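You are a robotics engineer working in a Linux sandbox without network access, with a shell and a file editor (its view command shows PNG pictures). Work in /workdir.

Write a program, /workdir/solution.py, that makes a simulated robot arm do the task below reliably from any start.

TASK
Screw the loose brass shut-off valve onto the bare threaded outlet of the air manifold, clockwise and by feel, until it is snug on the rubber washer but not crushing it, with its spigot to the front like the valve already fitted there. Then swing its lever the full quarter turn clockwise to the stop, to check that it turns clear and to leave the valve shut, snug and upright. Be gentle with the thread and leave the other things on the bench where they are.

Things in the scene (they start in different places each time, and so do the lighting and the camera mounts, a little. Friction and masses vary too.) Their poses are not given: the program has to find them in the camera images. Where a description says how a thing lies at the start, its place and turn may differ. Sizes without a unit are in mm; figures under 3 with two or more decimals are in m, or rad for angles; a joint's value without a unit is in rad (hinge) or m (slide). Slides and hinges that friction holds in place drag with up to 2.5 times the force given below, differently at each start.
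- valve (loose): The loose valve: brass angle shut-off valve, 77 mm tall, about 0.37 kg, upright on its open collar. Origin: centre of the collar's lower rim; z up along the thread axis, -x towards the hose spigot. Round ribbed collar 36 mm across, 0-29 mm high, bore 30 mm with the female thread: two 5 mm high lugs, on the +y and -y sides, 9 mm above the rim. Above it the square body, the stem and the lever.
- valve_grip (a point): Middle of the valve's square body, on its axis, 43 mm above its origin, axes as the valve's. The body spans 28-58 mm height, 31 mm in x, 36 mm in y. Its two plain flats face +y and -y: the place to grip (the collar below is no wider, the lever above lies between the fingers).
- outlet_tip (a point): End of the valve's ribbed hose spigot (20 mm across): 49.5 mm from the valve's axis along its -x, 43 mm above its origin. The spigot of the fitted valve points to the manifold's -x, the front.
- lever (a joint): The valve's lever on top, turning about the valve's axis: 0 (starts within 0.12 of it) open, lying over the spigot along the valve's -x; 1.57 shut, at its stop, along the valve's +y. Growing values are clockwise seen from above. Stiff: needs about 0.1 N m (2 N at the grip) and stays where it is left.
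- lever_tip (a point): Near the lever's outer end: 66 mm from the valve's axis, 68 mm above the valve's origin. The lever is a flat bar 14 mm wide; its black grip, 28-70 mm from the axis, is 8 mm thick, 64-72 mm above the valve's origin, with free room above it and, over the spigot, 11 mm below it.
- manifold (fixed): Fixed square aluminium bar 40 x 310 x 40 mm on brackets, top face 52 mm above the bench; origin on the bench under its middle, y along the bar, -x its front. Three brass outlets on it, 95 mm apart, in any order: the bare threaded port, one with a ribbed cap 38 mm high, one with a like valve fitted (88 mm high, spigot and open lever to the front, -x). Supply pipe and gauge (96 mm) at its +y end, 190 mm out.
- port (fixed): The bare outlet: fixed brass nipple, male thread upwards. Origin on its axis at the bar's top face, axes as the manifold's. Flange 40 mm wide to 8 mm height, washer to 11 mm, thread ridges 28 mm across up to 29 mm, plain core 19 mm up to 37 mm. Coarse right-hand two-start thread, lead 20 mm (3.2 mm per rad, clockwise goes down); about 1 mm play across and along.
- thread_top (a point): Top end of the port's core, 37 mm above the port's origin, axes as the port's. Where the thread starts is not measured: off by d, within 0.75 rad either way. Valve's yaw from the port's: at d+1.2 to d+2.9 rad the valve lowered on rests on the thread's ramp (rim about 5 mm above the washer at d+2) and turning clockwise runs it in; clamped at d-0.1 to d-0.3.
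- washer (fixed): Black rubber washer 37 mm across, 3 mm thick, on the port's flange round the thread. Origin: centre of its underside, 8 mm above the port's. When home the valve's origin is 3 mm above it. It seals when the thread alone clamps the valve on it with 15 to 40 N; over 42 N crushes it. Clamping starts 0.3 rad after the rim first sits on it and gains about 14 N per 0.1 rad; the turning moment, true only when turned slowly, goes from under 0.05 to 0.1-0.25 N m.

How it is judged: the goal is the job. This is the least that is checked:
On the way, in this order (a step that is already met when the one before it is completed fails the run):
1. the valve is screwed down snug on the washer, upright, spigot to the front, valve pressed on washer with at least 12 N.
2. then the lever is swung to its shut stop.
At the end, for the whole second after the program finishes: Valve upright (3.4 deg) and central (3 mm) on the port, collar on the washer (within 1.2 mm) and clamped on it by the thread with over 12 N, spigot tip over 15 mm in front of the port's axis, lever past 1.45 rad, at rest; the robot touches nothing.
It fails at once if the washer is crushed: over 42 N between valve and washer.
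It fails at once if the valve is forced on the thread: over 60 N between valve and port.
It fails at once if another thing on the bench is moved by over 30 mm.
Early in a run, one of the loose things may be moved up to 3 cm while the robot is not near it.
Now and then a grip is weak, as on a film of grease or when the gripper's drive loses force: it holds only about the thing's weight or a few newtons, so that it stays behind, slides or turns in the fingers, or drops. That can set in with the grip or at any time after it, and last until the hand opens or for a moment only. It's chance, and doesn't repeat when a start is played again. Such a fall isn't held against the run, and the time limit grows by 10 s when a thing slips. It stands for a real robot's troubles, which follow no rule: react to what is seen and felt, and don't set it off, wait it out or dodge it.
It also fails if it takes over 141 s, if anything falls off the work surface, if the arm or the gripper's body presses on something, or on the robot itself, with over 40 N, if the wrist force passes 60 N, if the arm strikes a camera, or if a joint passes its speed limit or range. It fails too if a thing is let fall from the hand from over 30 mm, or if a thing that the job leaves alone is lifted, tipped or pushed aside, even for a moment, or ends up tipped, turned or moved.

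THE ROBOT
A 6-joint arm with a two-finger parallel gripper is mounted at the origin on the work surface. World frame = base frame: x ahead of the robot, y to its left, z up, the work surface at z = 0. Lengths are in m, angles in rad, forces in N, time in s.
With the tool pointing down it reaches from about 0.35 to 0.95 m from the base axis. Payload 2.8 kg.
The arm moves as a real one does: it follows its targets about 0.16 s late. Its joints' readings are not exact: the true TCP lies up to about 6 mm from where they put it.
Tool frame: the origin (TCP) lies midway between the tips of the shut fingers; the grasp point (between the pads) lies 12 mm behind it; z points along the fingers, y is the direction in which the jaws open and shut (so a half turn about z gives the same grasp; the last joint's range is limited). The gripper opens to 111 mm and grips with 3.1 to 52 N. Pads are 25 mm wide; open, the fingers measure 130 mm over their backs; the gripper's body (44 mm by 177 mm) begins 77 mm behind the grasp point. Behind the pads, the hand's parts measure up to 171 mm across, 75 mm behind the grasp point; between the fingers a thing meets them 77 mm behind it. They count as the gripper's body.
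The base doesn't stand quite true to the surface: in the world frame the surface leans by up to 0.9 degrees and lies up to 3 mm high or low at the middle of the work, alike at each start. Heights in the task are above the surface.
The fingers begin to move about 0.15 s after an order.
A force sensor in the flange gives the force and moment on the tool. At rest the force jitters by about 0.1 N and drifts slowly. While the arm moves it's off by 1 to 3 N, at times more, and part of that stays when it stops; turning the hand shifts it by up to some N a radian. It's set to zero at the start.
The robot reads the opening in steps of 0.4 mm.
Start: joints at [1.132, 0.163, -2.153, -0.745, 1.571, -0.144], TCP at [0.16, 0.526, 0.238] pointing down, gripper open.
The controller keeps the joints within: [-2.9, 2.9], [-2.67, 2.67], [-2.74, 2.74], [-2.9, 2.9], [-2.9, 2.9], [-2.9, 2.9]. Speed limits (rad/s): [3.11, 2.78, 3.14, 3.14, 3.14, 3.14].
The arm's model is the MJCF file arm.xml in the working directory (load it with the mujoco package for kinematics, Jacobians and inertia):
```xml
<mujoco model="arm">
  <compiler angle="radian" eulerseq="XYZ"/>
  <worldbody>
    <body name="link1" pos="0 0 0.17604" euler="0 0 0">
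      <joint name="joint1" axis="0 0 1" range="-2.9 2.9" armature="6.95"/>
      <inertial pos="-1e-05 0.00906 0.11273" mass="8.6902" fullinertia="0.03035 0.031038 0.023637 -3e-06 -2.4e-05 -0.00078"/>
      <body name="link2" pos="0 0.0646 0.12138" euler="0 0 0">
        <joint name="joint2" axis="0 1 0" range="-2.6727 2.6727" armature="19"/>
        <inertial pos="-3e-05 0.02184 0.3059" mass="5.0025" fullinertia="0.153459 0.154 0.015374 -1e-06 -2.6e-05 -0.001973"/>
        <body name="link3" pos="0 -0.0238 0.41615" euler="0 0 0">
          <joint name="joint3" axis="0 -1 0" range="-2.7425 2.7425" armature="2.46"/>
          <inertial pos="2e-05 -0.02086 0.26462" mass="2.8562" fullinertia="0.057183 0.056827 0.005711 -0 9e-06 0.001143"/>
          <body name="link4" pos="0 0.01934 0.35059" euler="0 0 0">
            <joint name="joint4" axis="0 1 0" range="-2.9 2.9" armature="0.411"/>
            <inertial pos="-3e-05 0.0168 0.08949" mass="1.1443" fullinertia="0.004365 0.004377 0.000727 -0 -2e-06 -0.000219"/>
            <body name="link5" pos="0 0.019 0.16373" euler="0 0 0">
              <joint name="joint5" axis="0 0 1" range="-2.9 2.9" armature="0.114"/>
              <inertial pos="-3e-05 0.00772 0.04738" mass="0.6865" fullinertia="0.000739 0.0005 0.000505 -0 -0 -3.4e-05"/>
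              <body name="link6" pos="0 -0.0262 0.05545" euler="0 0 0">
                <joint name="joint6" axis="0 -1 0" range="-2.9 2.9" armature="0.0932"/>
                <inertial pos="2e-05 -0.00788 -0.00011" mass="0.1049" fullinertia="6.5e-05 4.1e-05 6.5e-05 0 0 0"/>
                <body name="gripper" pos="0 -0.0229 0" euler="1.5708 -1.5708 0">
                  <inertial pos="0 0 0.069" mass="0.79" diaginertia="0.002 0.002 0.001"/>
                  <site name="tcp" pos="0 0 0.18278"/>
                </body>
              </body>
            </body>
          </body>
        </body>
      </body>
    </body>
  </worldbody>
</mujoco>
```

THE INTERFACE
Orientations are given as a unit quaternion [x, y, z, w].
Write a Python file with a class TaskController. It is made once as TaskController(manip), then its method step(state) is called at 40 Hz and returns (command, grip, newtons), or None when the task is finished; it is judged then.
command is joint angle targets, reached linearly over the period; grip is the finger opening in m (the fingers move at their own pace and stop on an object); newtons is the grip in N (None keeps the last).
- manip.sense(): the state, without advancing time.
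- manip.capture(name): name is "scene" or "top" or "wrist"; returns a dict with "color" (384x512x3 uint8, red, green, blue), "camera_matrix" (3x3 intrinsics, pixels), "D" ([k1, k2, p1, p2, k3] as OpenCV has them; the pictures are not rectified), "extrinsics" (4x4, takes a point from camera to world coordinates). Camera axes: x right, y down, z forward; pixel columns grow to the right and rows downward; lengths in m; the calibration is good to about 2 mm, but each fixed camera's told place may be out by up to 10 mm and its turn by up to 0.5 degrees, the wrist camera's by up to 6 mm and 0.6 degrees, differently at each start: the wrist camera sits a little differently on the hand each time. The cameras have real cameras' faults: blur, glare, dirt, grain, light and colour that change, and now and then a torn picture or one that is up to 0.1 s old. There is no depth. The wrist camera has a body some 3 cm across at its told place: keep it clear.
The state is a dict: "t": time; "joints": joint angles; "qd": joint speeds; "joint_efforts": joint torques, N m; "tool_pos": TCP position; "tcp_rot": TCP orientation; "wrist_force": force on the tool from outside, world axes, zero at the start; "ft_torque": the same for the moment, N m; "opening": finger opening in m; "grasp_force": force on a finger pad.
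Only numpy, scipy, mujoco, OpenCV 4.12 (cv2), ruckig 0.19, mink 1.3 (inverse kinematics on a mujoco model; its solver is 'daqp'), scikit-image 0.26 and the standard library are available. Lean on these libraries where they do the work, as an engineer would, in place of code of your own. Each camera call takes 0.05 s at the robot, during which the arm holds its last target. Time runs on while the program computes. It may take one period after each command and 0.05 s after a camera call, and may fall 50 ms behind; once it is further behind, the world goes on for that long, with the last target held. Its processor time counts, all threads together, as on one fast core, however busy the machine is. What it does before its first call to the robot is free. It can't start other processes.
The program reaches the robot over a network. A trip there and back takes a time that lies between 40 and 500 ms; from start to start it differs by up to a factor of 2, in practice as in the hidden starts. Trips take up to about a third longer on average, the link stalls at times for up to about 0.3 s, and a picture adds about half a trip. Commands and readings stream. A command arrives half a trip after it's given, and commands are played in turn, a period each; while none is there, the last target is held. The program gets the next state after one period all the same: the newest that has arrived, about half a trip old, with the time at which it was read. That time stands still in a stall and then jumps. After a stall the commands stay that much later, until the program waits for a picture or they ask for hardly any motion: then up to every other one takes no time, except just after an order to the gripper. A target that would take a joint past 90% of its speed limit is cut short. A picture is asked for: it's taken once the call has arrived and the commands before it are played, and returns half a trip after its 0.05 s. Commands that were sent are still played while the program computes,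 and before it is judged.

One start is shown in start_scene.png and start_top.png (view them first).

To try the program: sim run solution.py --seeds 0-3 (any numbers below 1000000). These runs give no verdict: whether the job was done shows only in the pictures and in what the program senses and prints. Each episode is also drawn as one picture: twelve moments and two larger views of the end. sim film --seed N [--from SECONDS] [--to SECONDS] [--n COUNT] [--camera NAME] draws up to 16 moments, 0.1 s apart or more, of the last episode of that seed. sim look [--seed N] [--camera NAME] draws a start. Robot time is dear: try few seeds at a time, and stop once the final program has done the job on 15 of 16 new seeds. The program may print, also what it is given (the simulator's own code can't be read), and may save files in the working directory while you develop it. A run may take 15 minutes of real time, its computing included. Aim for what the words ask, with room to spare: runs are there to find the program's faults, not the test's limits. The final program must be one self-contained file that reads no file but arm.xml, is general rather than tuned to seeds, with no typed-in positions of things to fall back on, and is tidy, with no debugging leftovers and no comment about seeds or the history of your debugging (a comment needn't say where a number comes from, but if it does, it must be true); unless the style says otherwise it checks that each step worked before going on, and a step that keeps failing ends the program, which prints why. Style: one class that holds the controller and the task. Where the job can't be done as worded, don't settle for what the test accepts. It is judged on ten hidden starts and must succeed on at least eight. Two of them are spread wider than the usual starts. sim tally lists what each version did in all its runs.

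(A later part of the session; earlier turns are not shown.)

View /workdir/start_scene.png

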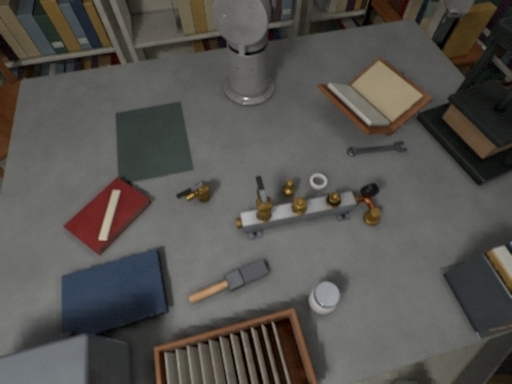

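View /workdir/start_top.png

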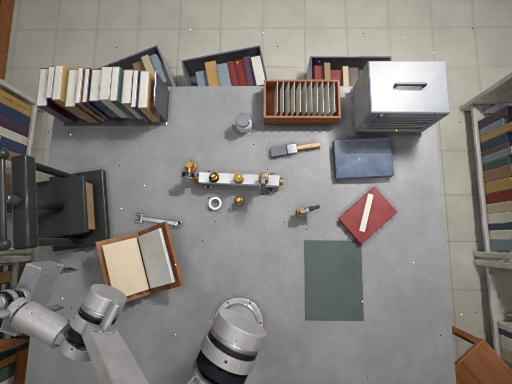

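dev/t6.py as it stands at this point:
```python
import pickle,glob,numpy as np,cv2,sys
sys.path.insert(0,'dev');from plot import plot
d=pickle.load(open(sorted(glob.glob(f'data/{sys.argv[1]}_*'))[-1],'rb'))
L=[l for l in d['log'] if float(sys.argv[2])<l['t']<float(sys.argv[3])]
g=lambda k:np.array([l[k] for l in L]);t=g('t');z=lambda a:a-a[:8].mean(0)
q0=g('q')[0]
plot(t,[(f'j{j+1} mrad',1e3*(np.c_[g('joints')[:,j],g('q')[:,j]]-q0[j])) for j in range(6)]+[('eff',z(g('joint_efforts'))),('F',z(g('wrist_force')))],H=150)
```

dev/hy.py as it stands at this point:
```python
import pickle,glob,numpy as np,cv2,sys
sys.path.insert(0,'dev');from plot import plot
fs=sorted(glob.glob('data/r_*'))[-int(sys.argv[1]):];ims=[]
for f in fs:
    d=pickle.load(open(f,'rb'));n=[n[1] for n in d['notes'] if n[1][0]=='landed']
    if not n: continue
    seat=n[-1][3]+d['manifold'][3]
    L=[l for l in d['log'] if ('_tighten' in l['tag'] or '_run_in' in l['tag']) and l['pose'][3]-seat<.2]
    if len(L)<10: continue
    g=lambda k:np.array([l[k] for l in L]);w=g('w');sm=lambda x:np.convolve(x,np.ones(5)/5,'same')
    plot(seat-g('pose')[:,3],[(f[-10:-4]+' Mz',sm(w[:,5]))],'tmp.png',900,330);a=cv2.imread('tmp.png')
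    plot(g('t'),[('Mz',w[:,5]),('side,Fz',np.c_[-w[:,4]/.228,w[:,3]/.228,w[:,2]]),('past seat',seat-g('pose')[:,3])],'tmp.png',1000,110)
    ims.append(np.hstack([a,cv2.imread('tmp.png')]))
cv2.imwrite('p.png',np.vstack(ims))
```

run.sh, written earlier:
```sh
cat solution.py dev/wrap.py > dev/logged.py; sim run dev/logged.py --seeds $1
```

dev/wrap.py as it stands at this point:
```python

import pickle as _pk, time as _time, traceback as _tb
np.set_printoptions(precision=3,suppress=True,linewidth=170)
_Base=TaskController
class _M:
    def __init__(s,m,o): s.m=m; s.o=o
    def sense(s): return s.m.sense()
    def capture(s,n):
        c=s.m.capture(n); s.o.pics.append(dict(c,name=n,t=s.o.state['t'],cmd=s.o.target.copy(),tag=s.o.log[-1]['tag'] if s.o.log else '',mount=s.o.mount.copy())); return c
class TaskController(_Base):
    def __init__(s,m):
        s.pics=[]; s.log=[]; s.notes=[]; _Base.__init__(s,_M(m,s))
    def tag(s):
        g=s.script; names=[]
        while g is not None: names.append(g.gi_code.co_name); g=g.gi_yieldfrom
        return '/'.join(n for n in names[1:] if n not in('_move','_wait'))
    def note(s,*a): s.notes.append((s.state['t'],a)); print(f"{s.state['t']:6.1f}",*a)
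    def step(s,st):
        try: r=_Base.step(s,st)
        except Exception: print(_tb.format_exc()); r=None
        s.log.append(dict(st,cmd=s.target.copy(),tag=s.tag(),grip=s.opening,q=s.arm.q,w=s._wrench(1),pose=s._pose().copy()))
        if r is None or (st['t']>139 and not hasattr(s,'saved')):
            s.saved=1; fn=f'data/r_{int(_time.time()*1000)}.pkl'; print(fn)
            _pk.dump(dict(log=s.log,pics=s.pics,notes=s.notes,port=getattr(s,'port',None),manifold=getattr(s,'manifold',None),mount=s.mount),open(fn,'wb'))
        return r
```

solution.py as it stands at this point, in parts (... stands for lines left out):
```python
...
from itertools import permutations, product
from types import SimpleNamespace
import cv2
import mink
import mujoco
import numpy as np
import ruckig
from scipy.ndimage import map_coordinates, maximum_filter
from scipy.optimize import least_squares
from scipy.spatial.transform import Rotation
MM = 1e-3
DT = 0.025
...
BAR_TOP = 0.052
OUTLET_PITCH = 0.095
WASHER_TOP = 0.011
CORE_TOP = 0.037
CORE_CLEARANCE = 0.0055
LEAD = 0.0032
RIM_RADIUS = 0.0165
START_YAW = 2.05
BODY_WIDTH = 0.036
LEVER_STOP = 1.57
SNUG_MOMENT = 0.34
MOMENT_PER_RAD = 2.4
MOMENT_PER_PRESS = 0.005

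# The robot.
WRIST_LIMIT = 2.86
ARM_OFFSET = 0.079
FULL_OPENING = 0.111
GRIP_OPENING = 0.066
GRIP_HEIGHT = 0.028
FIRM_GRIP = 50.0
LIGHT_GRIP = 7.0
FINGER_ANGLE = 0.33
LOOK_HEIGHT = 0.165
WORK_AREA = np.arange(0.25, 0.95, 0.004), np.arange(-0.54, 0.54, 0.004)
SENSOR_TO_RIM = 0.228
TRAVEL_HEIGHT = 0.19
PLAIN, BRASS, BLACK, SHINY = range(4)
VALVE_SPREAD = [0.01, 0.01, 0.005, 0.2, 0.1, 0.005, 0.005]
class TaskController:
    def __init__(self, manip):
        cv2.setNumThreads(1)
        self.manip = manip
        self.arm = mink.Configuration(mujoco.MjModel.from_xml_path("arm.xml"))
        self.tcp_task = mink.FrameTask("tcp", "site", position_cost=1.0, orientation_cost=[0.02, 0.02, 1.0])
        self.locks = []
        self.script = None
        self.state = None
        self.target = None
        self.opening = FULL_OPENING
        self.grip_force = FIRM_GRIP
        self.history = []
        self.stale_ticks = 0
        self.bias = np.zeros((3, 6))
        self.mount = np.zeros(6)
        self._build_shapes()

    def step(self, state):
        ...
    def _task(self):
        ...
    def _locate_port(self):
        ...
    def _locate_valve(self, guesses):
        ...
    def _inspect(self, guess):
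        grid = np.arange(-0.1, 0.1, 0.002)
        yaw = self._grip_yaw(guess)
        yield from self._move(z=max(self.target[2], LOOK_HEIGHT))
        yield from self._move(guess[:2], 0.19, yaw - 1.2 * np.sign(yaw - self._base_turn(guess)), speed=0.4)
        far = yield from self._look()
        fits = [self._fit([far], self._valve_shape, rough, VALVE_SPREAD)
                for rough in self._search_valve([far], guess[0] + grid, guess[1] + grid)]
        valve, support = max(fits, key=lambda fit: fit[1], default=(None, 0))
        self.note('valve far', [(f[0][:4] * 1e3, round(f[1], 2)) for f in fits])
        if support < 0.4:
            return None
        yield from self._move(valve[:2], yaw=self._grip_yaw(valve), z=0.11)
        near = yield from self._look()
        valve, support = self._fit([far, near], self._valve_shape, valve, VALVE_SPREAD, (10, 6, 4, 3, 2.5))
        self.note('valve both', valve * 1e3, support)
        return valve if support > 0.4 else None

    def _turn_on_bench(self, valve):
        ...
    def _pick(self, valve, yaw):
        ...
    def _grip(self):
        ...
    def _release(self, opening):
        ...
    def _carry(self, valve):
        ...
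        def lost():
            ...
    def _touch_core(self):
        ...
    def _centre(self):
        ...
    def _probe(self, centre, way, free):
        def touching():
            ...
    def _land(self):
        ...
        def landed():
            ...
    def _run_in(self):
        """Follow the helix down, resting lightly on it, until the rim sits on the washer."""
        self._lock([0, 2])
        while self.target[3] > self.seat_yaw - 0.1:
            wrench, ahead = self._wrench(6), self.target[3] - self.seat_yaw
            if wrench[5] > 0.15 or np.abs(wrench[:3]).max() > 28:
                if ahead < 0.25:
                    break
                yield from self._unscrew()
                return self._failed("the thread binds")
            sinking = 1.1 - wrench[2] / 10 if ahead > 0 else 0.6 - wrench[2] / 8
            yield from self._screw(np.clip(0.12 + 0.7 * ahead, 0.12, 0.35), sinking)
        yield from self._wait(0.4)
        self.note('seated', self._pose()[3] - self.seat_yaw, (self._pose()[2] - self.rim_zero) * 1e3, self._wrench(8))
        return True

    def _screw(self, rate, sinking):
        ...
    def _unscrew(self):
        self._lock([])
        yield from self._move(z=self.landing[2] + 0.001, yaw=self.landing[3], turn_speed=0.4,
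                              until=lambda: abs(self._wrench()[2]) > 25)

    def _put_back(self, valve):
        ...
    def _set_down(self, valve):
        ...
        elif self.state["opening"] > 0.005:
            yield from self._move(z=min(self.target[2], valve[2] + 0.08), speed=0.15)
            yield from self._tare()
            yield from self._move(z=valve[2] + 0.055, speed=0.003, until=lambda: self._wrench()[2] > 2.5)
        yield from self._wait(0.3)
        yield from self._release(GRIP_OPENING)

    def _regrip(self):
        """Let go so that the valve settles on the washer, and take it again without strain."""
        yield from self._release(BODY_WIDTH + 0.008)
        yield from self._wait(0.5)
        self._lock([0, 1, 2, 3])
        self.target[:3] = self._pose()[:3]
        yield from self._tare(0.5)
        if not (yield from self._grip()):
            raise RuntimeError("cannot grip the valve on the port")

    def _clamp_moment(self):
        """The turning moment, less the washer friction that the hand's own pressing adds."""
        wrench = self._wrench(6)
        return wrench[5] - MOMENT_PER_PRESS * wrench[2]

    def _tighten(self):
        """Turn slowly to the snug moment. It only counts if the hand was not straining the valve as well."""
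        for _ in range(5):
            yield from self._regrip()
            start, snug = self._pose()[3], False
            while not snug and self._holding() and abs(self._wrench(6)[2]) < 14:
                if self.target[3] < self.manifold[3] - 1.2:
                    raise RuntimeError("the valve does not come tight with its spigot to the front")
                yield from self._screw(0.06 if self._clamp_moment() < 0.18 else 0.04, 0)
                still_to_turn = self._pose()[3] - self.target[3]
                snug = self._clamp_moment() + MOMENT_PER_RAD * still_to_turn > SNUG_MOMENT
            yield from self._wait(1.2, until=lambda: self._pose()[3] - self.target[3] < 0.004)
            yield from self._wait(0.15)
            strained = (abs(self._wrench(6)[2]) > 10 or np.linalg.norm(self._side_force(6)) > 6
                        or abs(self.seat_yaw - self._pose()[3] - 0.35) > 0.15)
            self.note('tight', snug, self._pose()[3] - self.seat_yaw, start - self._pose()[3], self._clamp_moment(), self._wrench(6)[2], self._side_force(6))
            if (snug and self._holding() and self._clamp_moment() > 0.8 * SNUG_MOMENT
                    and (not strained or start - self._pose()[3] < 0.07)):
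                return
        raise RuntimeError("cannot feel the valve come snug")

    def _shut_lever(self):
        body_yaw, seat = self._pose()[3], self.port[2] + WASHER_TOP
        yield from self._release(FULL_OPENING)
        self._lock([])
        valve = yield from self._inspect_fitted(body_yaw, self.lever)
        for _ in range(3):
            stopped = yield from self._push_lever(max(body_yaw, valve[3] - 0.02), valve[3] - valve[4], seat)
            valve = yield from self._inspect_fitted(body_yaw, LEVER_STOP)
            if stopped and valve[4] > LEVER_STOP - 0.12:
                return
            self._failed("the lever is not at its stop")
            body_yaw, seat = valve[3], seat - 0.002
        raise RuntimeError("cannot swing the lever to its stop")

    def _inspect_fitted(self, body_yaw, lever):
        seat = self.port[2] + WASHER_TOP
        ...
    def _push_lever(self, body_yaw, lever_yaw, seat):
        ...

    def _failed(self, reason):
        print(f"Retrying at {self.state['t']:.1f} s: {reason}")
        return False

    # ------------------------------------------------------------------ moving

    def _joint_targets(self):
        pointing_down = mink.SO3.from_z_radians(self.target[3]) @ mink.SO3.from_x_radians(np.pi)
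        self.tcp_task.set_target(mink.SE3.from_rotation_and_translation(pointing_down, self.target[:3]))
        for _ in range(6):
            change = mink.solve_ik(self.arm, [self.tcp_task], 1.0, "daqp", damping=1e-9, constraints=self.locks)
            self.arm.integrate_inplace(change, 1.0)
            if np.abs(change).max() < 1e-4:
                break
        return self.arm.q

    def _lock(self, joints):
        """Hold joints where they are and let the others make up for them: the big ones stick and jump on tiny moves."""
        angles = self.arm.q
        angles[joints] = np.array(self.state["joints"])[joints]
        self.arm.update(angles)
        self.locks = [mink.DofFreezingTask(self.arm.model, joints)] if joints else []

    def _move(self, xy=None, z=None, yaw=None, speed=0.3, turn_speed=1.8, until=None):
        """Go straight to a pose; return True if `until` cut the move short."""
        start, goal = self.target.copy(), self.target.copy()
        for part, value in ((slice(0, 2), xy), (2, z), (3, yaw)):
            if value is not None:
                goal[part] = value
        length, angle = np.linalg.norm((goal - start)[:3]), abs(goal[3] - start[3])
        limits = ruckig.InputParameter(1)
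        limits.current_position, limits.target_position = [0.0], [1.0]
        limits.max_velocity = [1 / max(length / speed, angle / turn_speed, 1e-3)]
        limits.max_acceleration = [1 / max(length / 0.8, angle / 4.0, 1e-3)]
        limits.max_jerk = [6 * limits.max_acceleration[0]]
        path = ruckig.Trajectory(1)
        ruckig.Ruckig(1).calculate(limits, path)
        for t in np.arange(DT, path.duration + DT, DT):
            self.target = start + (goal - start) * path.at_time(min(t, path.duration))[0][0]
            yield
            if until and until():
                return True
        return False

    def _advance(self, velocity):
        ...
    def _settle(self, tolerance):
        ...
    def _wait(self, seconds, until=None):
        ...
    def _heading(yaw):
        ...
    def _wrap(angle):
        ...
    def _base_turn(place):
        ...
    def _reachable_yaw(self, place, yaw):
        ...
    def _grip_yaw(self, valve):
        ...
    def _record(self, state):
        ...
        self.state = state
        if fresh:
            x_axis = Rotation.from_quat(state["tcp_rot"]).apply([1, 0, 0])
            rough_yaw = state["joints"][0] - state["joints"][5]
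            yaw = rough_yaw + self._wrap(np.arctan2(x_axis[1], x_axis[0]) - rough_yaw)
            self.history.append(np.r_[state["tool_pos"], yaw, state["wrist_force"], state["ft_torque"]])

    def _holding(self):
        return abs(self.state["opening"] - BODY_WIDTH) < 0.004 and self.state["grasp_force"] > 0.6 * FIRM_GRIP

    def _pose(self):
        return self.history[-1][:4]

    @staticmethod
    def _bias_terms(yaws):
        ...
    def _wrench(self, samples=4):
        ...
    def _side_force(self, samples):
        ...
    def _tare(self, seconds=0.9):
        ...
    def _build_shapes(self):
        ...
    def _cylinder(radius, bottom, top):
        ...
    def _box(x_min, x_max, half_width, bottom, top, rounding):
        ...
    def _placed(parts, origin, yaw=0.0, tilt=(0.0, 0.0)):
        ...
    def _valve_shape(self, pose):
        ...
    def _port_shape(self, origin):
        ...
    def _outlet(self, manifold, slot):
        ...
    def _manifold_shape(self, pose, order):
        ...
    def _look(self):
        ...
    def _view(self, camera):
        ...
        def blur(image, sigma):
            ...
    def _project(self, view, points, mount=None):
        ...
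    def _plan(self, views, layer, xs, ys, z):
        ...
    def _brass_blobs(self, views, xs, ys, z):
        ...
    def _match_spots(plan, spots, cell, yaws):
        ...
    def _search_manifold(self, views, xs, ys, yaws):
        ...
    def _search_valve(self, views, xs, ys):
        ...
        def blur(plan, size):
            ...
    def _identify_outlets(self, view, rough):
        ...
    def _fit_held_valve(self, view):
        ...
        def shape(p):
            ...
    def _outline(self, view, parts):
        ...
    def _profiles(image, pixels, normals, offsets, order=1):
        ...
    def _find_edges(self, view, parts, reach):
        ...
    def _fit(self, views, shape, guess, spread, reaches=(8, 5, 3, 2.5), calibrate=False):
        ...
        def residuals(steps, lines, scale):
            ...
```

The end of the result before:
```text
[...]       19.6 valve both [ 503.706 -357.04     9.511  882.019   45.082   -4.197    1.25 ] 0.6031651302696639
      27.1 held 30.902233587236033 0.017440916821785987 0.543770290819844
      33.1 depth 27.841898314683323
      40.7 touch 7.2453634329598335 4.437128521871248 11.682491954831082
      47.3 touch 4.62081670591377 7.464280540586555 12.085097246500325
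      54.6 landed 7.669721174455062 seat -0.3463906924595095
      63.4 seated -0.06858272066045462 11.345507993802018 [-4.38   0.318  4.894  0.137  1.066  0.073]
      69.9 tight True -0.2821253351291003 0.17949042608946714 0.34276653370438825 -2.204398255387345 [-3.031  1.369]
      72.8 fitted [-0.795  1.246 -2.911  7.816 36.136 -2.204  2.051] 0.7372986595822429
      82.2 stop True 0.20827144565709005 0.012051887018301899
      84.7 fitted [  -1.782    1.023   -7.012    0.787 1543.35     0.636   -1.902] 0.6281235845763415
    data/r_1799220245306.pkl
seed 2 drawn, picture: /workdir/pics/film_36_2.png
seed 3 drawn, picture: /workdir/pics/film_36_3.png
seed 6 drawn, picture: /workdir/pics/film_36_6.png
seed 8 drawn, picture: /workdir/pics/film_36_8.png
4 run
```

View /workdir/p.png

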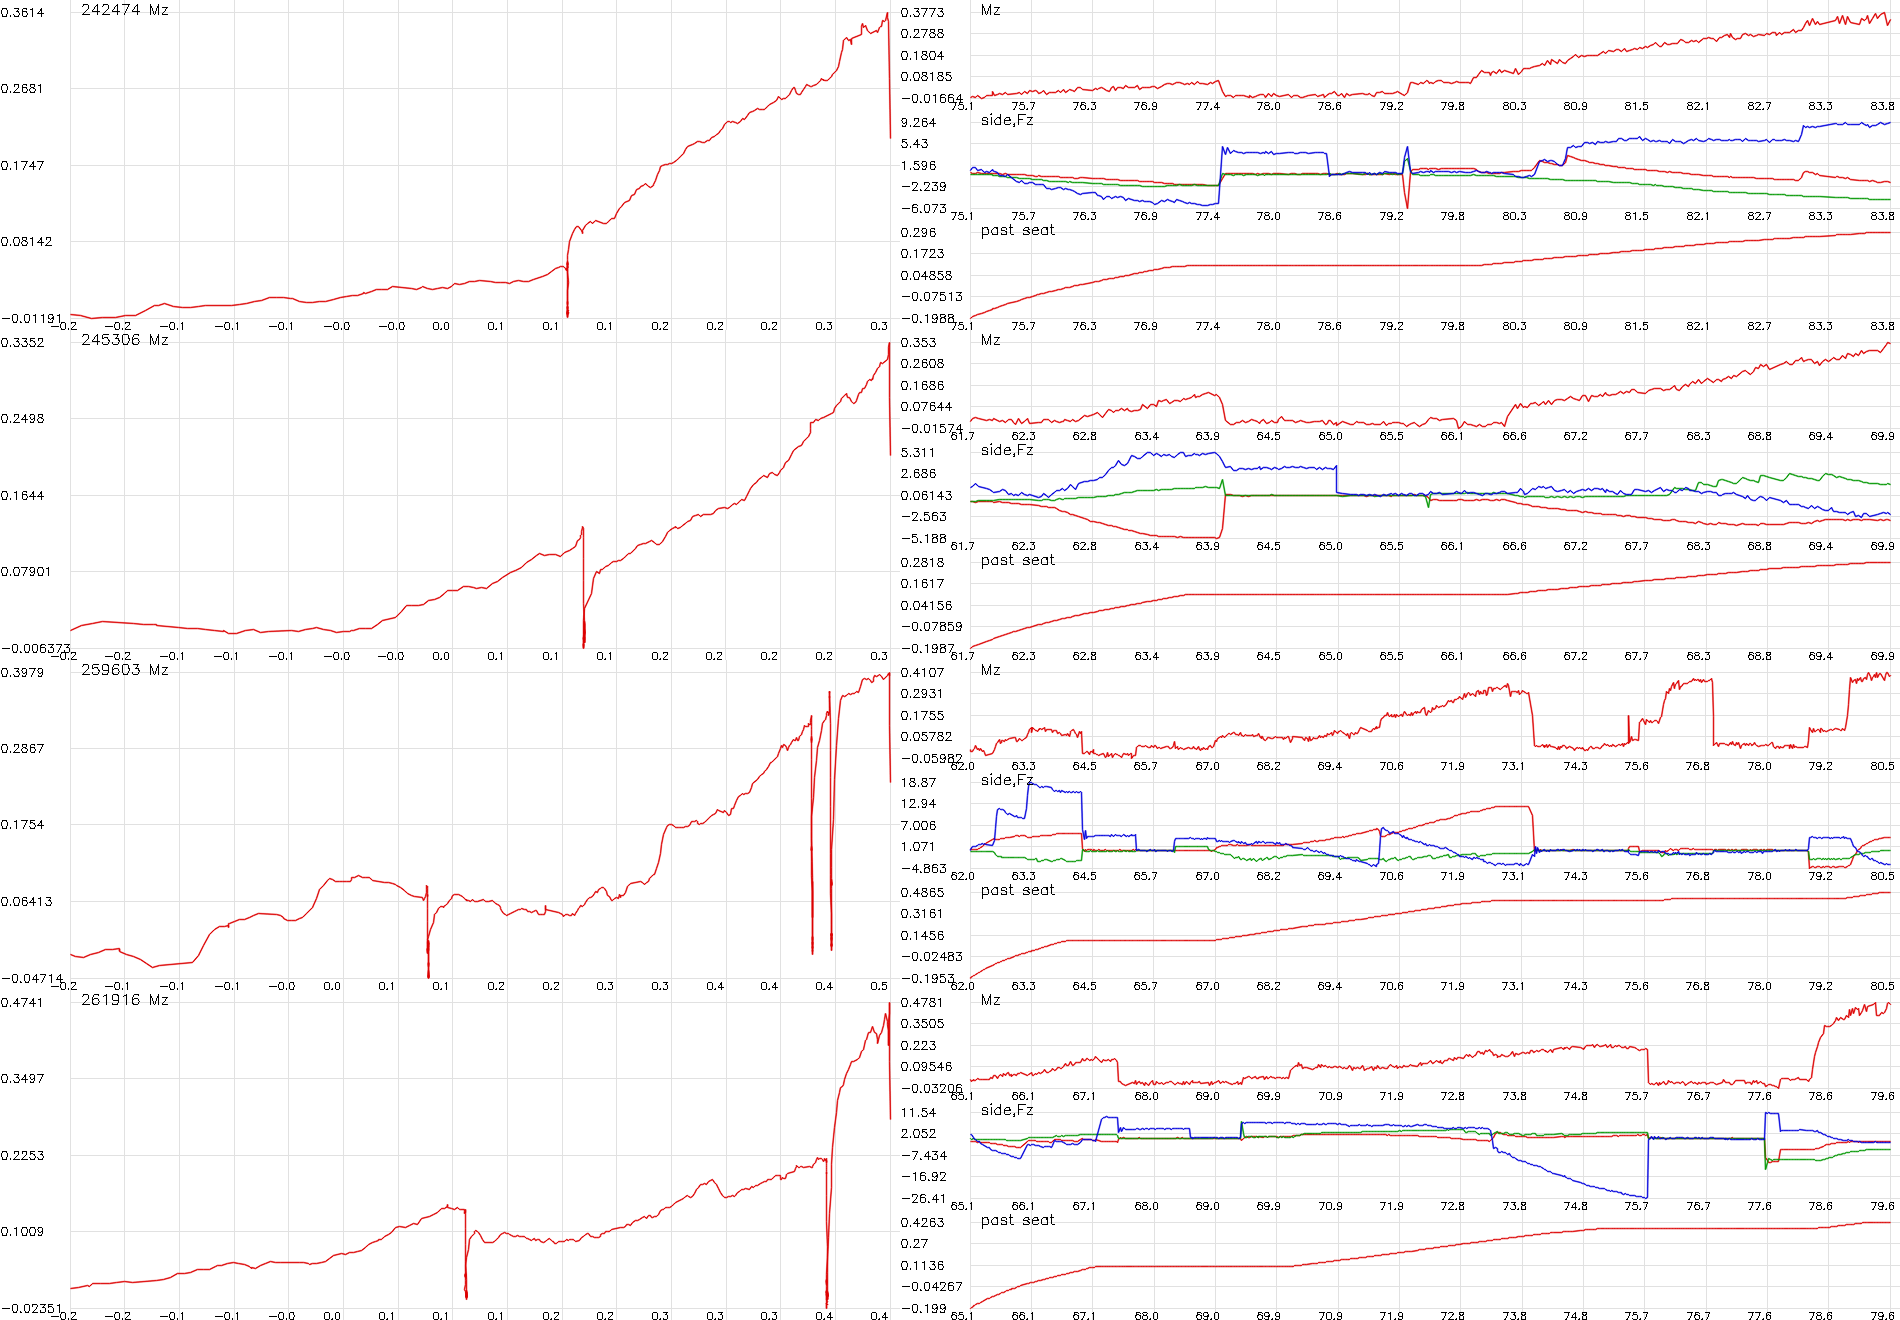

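```bash
cd /workdir; python dev/t6.py r 66 80; cat > dev/gr.py <<'EOF'
import pickle,glob,numpy as np,sys
for f in sorted(glob.glob('data/r_*'))[-int(sys.argv[1]):]:
    d=pickle.load(open(f,'rb'));L=d['log'];last=None;out=[]
    for l in L:
        k=(l['grip']==0,round(l['grasp_force']/8),round(l['opening']*1e3/1.5))
        if l['grip']==0 and l['grasp_force']>.5 and k!=last: out.append(f"{l['t']:.1f}:{l['opening']*1e3:.1f}/{l['grasp_force']:.0f}")
        last=k
    print(f[-10:-4],*out)
EOF
python dev/gr.py 8
```

View /workdir/p.png

```text
052076 20.8:35.9/50 62.5:35.9/50
070354 22.7:37.4/1 22.7:35.9/50 70.0:36.3/2 70.0:35.9/50
071441 23.7:35.9/50 25.4:35.9/37 25.4:35.9/35 25.9:35.9/7 36.0:35.9/50 81.2:35.9/50 89.2:35.9/50
084165 23.2:35.9/50 71.7:36.3/3 71.8:35.9/50 79.1:36.3/2 79.1:35.9/41 79.1:35.9/50
242474 23.7:35.9/50 25.9:35.9/7 36.0:35.9/50 79.2:38.9/2 79.3:36.3/3 79.3:35.9/50
245306 22.5:35.9/50 65.8:35.9/48
259603 22.7:36.6/1 22.7:35.9/50 23.6:35.9/39 23.6:35.9/50 66.1:35.9/41 66.2:35.9/50 75.2:35.9/42 75.2:35.9/50 75.5:35.9/35 75.5:35.9/26 78.8:36.3/1 78.9:35.9/50
261916 23.2:35.9/50 69.4:36.3/4 69.4:35.9/50 77.6:36.3/8 77.7:35.9/50
```

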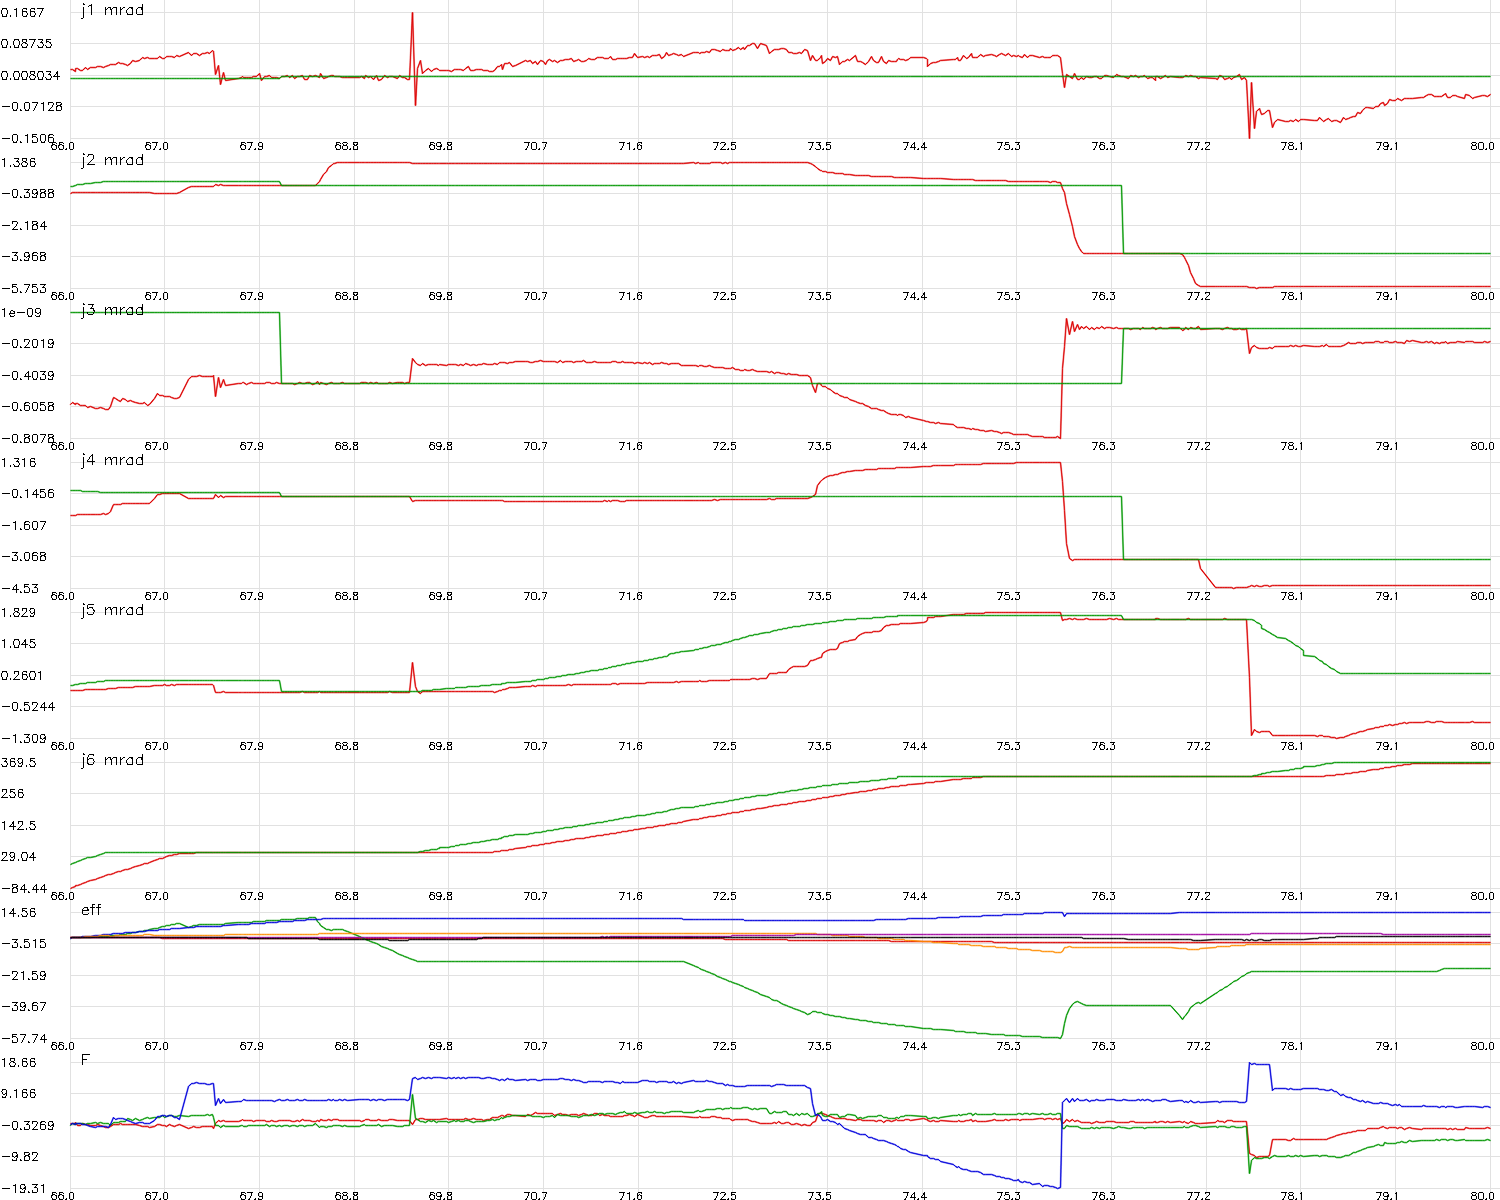

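```bash
cd /workdir; python - <<'EOF'
s=open('solution.py').read()
def rep(a,b):
    global s
    assert a in s,a
    s=s.replace(a,b)
def between(a,b,new):
    global s
    i=s.index(a);j=s.index(b,i);s=s[:i]+new+s[j:]
between("    def _joint_targets","    def _move(",'''    def _joint_targets(self):
        """Inverse kinematics for the target.

        The big joints stick and jump on tiny moves. Those listed as idle are therefore told to be where they are,
        so that their drives build up no force, and the other joints make up for them.
        """
        idle = []
        if self.idle_joints:
            angles = self.arm.q
            angles[self.idle_joints] = np.array(self.state["joints"])[self.idle_joints]
            self.arm.update(angles)
            idle = [mink.DofFreezingTask(self.arm.model, self.idle_joints)]
        pointing_down = mink.SO3.from_z_radians(self.target[3]) @ mink.SO3.from_x_radians(np.pi)
        self.tcp_task.set_target(mink.SE3.from_rotation_and_translation(pointing_down, self.target[:3]))
        for _ in range(6):
            change = mink.solve_ik(self.arm, [self.tcp_task], 1.0, "daqp", damping=1e-9, constraints=idle)
            self.arm.integrate_inplace(change, 1.0)
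            if np.abs(change).max() < 1e-4:
                break
        return self.arm.q

''')
rep("self._lock([0, 2])","self.idle_joints = [0, 2]")
rep("self._lock([])","self.idle_joints = []")
rep("self.locks = []","self.idle_joints = []")
between("    def _regrip(self):","    def _clamp_moment",'''    def _regrip(self):
        """Let go so that the valve settles on the washer, and take it again without strain."""
        yield from self._release(BODY_WIDTH + 0.008)
        self.idle_joints = [0, 1, 2, 3]
        yield from self._tare()
        self.target[:3] = self._pose()[:3]
        if not (yield from self._grip()):
            raise RuntimeError("cannot grip the valve on the port")

''')
between("    def _tighten(self):","    def _shut_lever",'''    def _tighten(self):
        """Turn to the snug moment. It only counts if the hand was not straining the valve as well."""
        for attempt in range(5):
            yield from self._regrip()
            start = self._pose()[3]
            if attempt:
                yield from self._move(yaw=start - WIND_UP, turn_speed=0.04)
                yield from self._finish_turn()
            if self._clamp_moment() < 0.85 * SNUG_MOMENT:
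                yield from self._turn_until_snug()
            strained = (abs(self._wrench(6)[2]) > 10 or np.linalg.norm(self._side_force(6)) > 6
                        or abs(self.seat_yaw - self._pose()[3] - 0.35) > 0.15)
            self.note('tight', self._pose()[3] - self.seat_yaw, start - self._pose()[3], self._clamp_moment(), self._wrench(6)[2], self._side_force(6))
            if self._clamp_moment() > 0.82 * SNUG_MOMENT and (not strained or start - self._pose()[3] < 0.07):
                return
        raise RuntimeError("cannot feel the valve come snug")

    def _turn_until_snug(self):
        """Stop early by the moment that the turn already ordered, but not yet felt, will add."""
        while self._clamp_moment() + MOMENT_PER_RAD * (self._pose()[3] - self.target[3]) < SNUG_MOMENT:
            if not self._holding(least_force=12) or abs(self._wrench(6)[2]) > 14:
                break
            if self.target[3] < self.manifold[3] - 1.2:
                raise RuntimeError("the valve does not come tight with its spigot to the front")
            yield from self._screw(0.06 if self._clamp_moment() < 0.18 else 0.04, sinking=0)
        yield from self._finish_turn()

    def _finish_turn(self):
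        yield from self._wait(1.5, until=lambda: self._pose()[3] - self.target[3] < 0.003)
        yield from self._wait(0.2)

''')
rep('''    def _holding(self):
        return abs(self.state["opening"] - BODY_WIDTH) < 0.004 and self.state["grasp_force"] > 0.6 * FIRM_GRIP''','''    def _holding(self, least_force=0.6 * FIRM_GRIP):
        return abs(self.state["opening"] - BODY_WIDTH) < 0.004 and self.state["grasp_force"] > least_force''')
rep("MOMENT_PER_RAD = 2.4\n","MOMENT_PER_RAD = 2.4\nWIND_UP = 0.018\n")
rep("self.note('valve far', [(f[0][:4] * 1e3, round(f[1], 2)) for f in fits])","self.note('valve far', valve, [round(f[1], 2) for f in fits])")
open('solution.py','w').write(s)
s=open('dev/wrap.py').read()
rep('''print(f"{s.state['t']:6.1f}",*a)''','''print(f"{s.state['t']:6.1f}",*[round(float(x),3) if isinstance(x,float) else x for x in a])''')
open('dev/wrap.py','w').write(s)
EOF
sh run.sh 2,9,10,11; python dev/hy.py 4; python dev/gr.py 4
```

View /workdir/p.png

```text
seed 2: ran (92.66 s, 0.85 s of it while the program computed)
  peaks (forces smoothed over 0.04 s; joint_speed as a share of its limit): {'wrist_N': 12.64, 'joint_speed': 0.59}
  printed:
       0.0 cands [0.254, 0.059, 0.051]
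      13.4 port [572.111 211.79   50.775] [  1.299  -4.292  -0.726   1.38  -10.117 -10.631] 0.711
      17.6 valve far [ 0.513 -0.184  0.001 -3.013  0.032 -0.001 -0.003] [0.66, 0.11]
      20.1 valve both [  512.897  -184.143     2.028 -3003.44     48.725    -6.281    -7.154] 0.718
      28.9 held 30.074 -0.008 0.468
      35.5 depth 25.786
      43.1 touch 5.859 6.913 12.771
      51.3 touch 7.153 5.663 12.816
      60.0 landed 5.502 seat 0.331
      66.8 seated -0.064 11.037 [-1.533  1.335 -0.974  0.219  0.41   0.1  ]
      75.4 tight -0.39 0.29 0.34 3.507 [-5.624  0.493]
      78.3 fitted [-1.585 -0.483 -2.192 12.965 62.354 -3.411 -0.743] 0.619
      88.5 stop True 0.243 -0.009
      91.0 fitted [  -3.418   -1.16    -8.201    0.73  1559.334   -1.548   -0.664] 0.639
    data/r_1799220417367.pkl
seed 9: ran (87.67 s, 0.75 s of it while the program computed)
  peaks (forces smoothed over 0.04 s; joint_speed as a share of its limit): {'wrist_N': 9.0, 'joint_speed': 0.57}
  printed:
       0.0 cands [0.138, 0.096, 0.082]
      12.8 port [654.941  98.862  56.672] [-1.303  1.079  1.308  1.477 -4.714 -0.224] 0.687
      16.0 valve far [ 0.603 -0.159  0.002  1.397  0.092 -0.002 -0.001] [0.74]
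      18.5 valve both [ 604.241 -159.087    7.049 1401.041   88.499   -5.658   -0.436] 0.62
      24.7 held 36.808 -0.017 0.47
      34.5 depth 25.773
      41.8 touch 6.648 5.024 11.672
      48.5 touch 4.936 7.14 12.076
      57.8 landed 4.515 seat 0.64
      63.7 seated -0.078 11.388 [-0.709 -1.814 -2.421 -0.213  0.194  0.042]
      70.7 tight -0.316 0.215 0.342 -4.241 [-3.36 -2.17]
      73.4 fitted [-1.424 -0.04  -4.035 11.657 96.375 -3.804 -3.203] 0.641
      83.7 stop True 0.216 -0.016
      86.1 fitted [  -1.61    -1.113   -7.717   14.611 1578.689   -0.453   -3.294] 0.553
    data/r_1799220401465.pkl
seed 10: ran (88.45 s, 0.88 s of it while the program computed)
  peaks (forces smoothed over 0.04 s; joint_speed as a share of its limit): {'wrist_N': 10.84, 'joint_speed': 0.59}
  printed:
       0.0 cands [0.266, 0.097, 0.065]
      13.3 port [654.694 181.402  50.299] [ 4.871 -4.137 -0.606 -0.829 -1.624 -1.225] 0.783
      16.2 valve far [ 0.545 -0.214 -0.002 -1.073  0.067  0.     0.001] [0.8, 0.04, 0.07]
      18.7 valve both [  545.307  -214.116     0.087 -1068.434    71.124    -4.969     0.924] 0.83
      26.6 held 28.119 -0.028 0.604
      33.6 depth 24.447
      40.8 touch 4.965 7.778 12.743
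      48.0 touch 6.117 6.418 12.535
      56.0 landed 6.454 seat 0.034
      63.6 seated -0.075 11.05 [ 1.774 -1.187  1.752 -0.198 -0.135  0.017]
      72.0 tight -0.406 0.305 0.336 -9.437 [ 4.106 -1.187]
      74.7 fitted [-2.308  1.061 -4.057  2.827 70.416 -2.712  0.217] 0.804
      84.5 stop True 0.216 0.0
      86.8 fitted [  -3.002    0.903   -7.601   -4.289 1561.291   -0.367   -3.674] 0.688
    data/r_1799220411031.pkl
seed 11: ran (122.34 s, 0.92 s of it while the program computed)
  peaks (forces smoothed over 0.04 s; joint_speed as a share of its limit): {'wrist_N': 12.98, 'joint_speed': 0.56}
  printed:
       0.0 cands [0.135, 0.051, 0.035]
      12.3 port [ 655.816 -108.778   55.139] [-1.884 -4.719 -0.978  2.004 -2.794 -3.813] 0.702
      15.8 valve far [ 0.431 -0.343 -0.001  0.127  0.091 -0.002  0.001] [0.72]
      18.0 valve both [ 431.543 -344.031    2.447  140.492   96.253   -6.527    1.093] 0.704
      24.9 held 27.223 -0.014 0.559
      31.4 depth 25.296
      39.4 touch 5.394 10.012 15.406
      45.0 touch 7.35 -6.788 0.562
    Retrying at 47.0 s: the core is not felt where it should be
      57.6 valve far [ 0.443 -0.341  0.     0.133  0.086 -0.003  0.002] [0.79]
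      59.8 valve both [ 442.713 -341.524    2.647  145.648   94.112   -6.77     2.393] 0.758
      66.3 held 26.463 0.004 0.506
      73.0 depth 24.535
      79.7 touch 5.529 6.386 11.915
      85.8 touch 5.136 6.874 12.01
      93.8 landed 5.822 seat 0.231
     100.8 seated -0.085 11.315 [-0.146  0.488 -1.726 -0.043  0.163 -0.003]
     106.4 tight -0.254 0.151 0.34 -1.664 [-0.87  -0.433]
     108.8 fitted [ -1.427   1.856  -4.185  19.458 104.001  -2.316  -1.371] 0.777
     118.5 stop True 0.236 -0.003
     120.7 fitted [  -3.705    0.765  -10.151    3.92  1565.063   -1.196   -0.504] 0.723
    data/r_1799220449152.pkl
seed 2 drawn, picture: /workdir/pics/film_40_2.png
seed 9 drawn, picture: /workdir/pics/film_40_9.png
seed 10 drawn, picture: /workdir/pics/film_40_10.png
seed 11 drawn, picture: /workdir/pics/film_40_11.png
4 run
401465 21.0:35.9/50 65.9:35.9/45
411031 21.9:35.9/42 21.9:35.9/50 65.9:35.9/50
417367 23.2:35.9/50 69.3:35.9/50
449152 21.1:35.9/50 52.0:35.9/7 62.5:35.9/50 102.8:36.3/2 102.9:35.9/50
```

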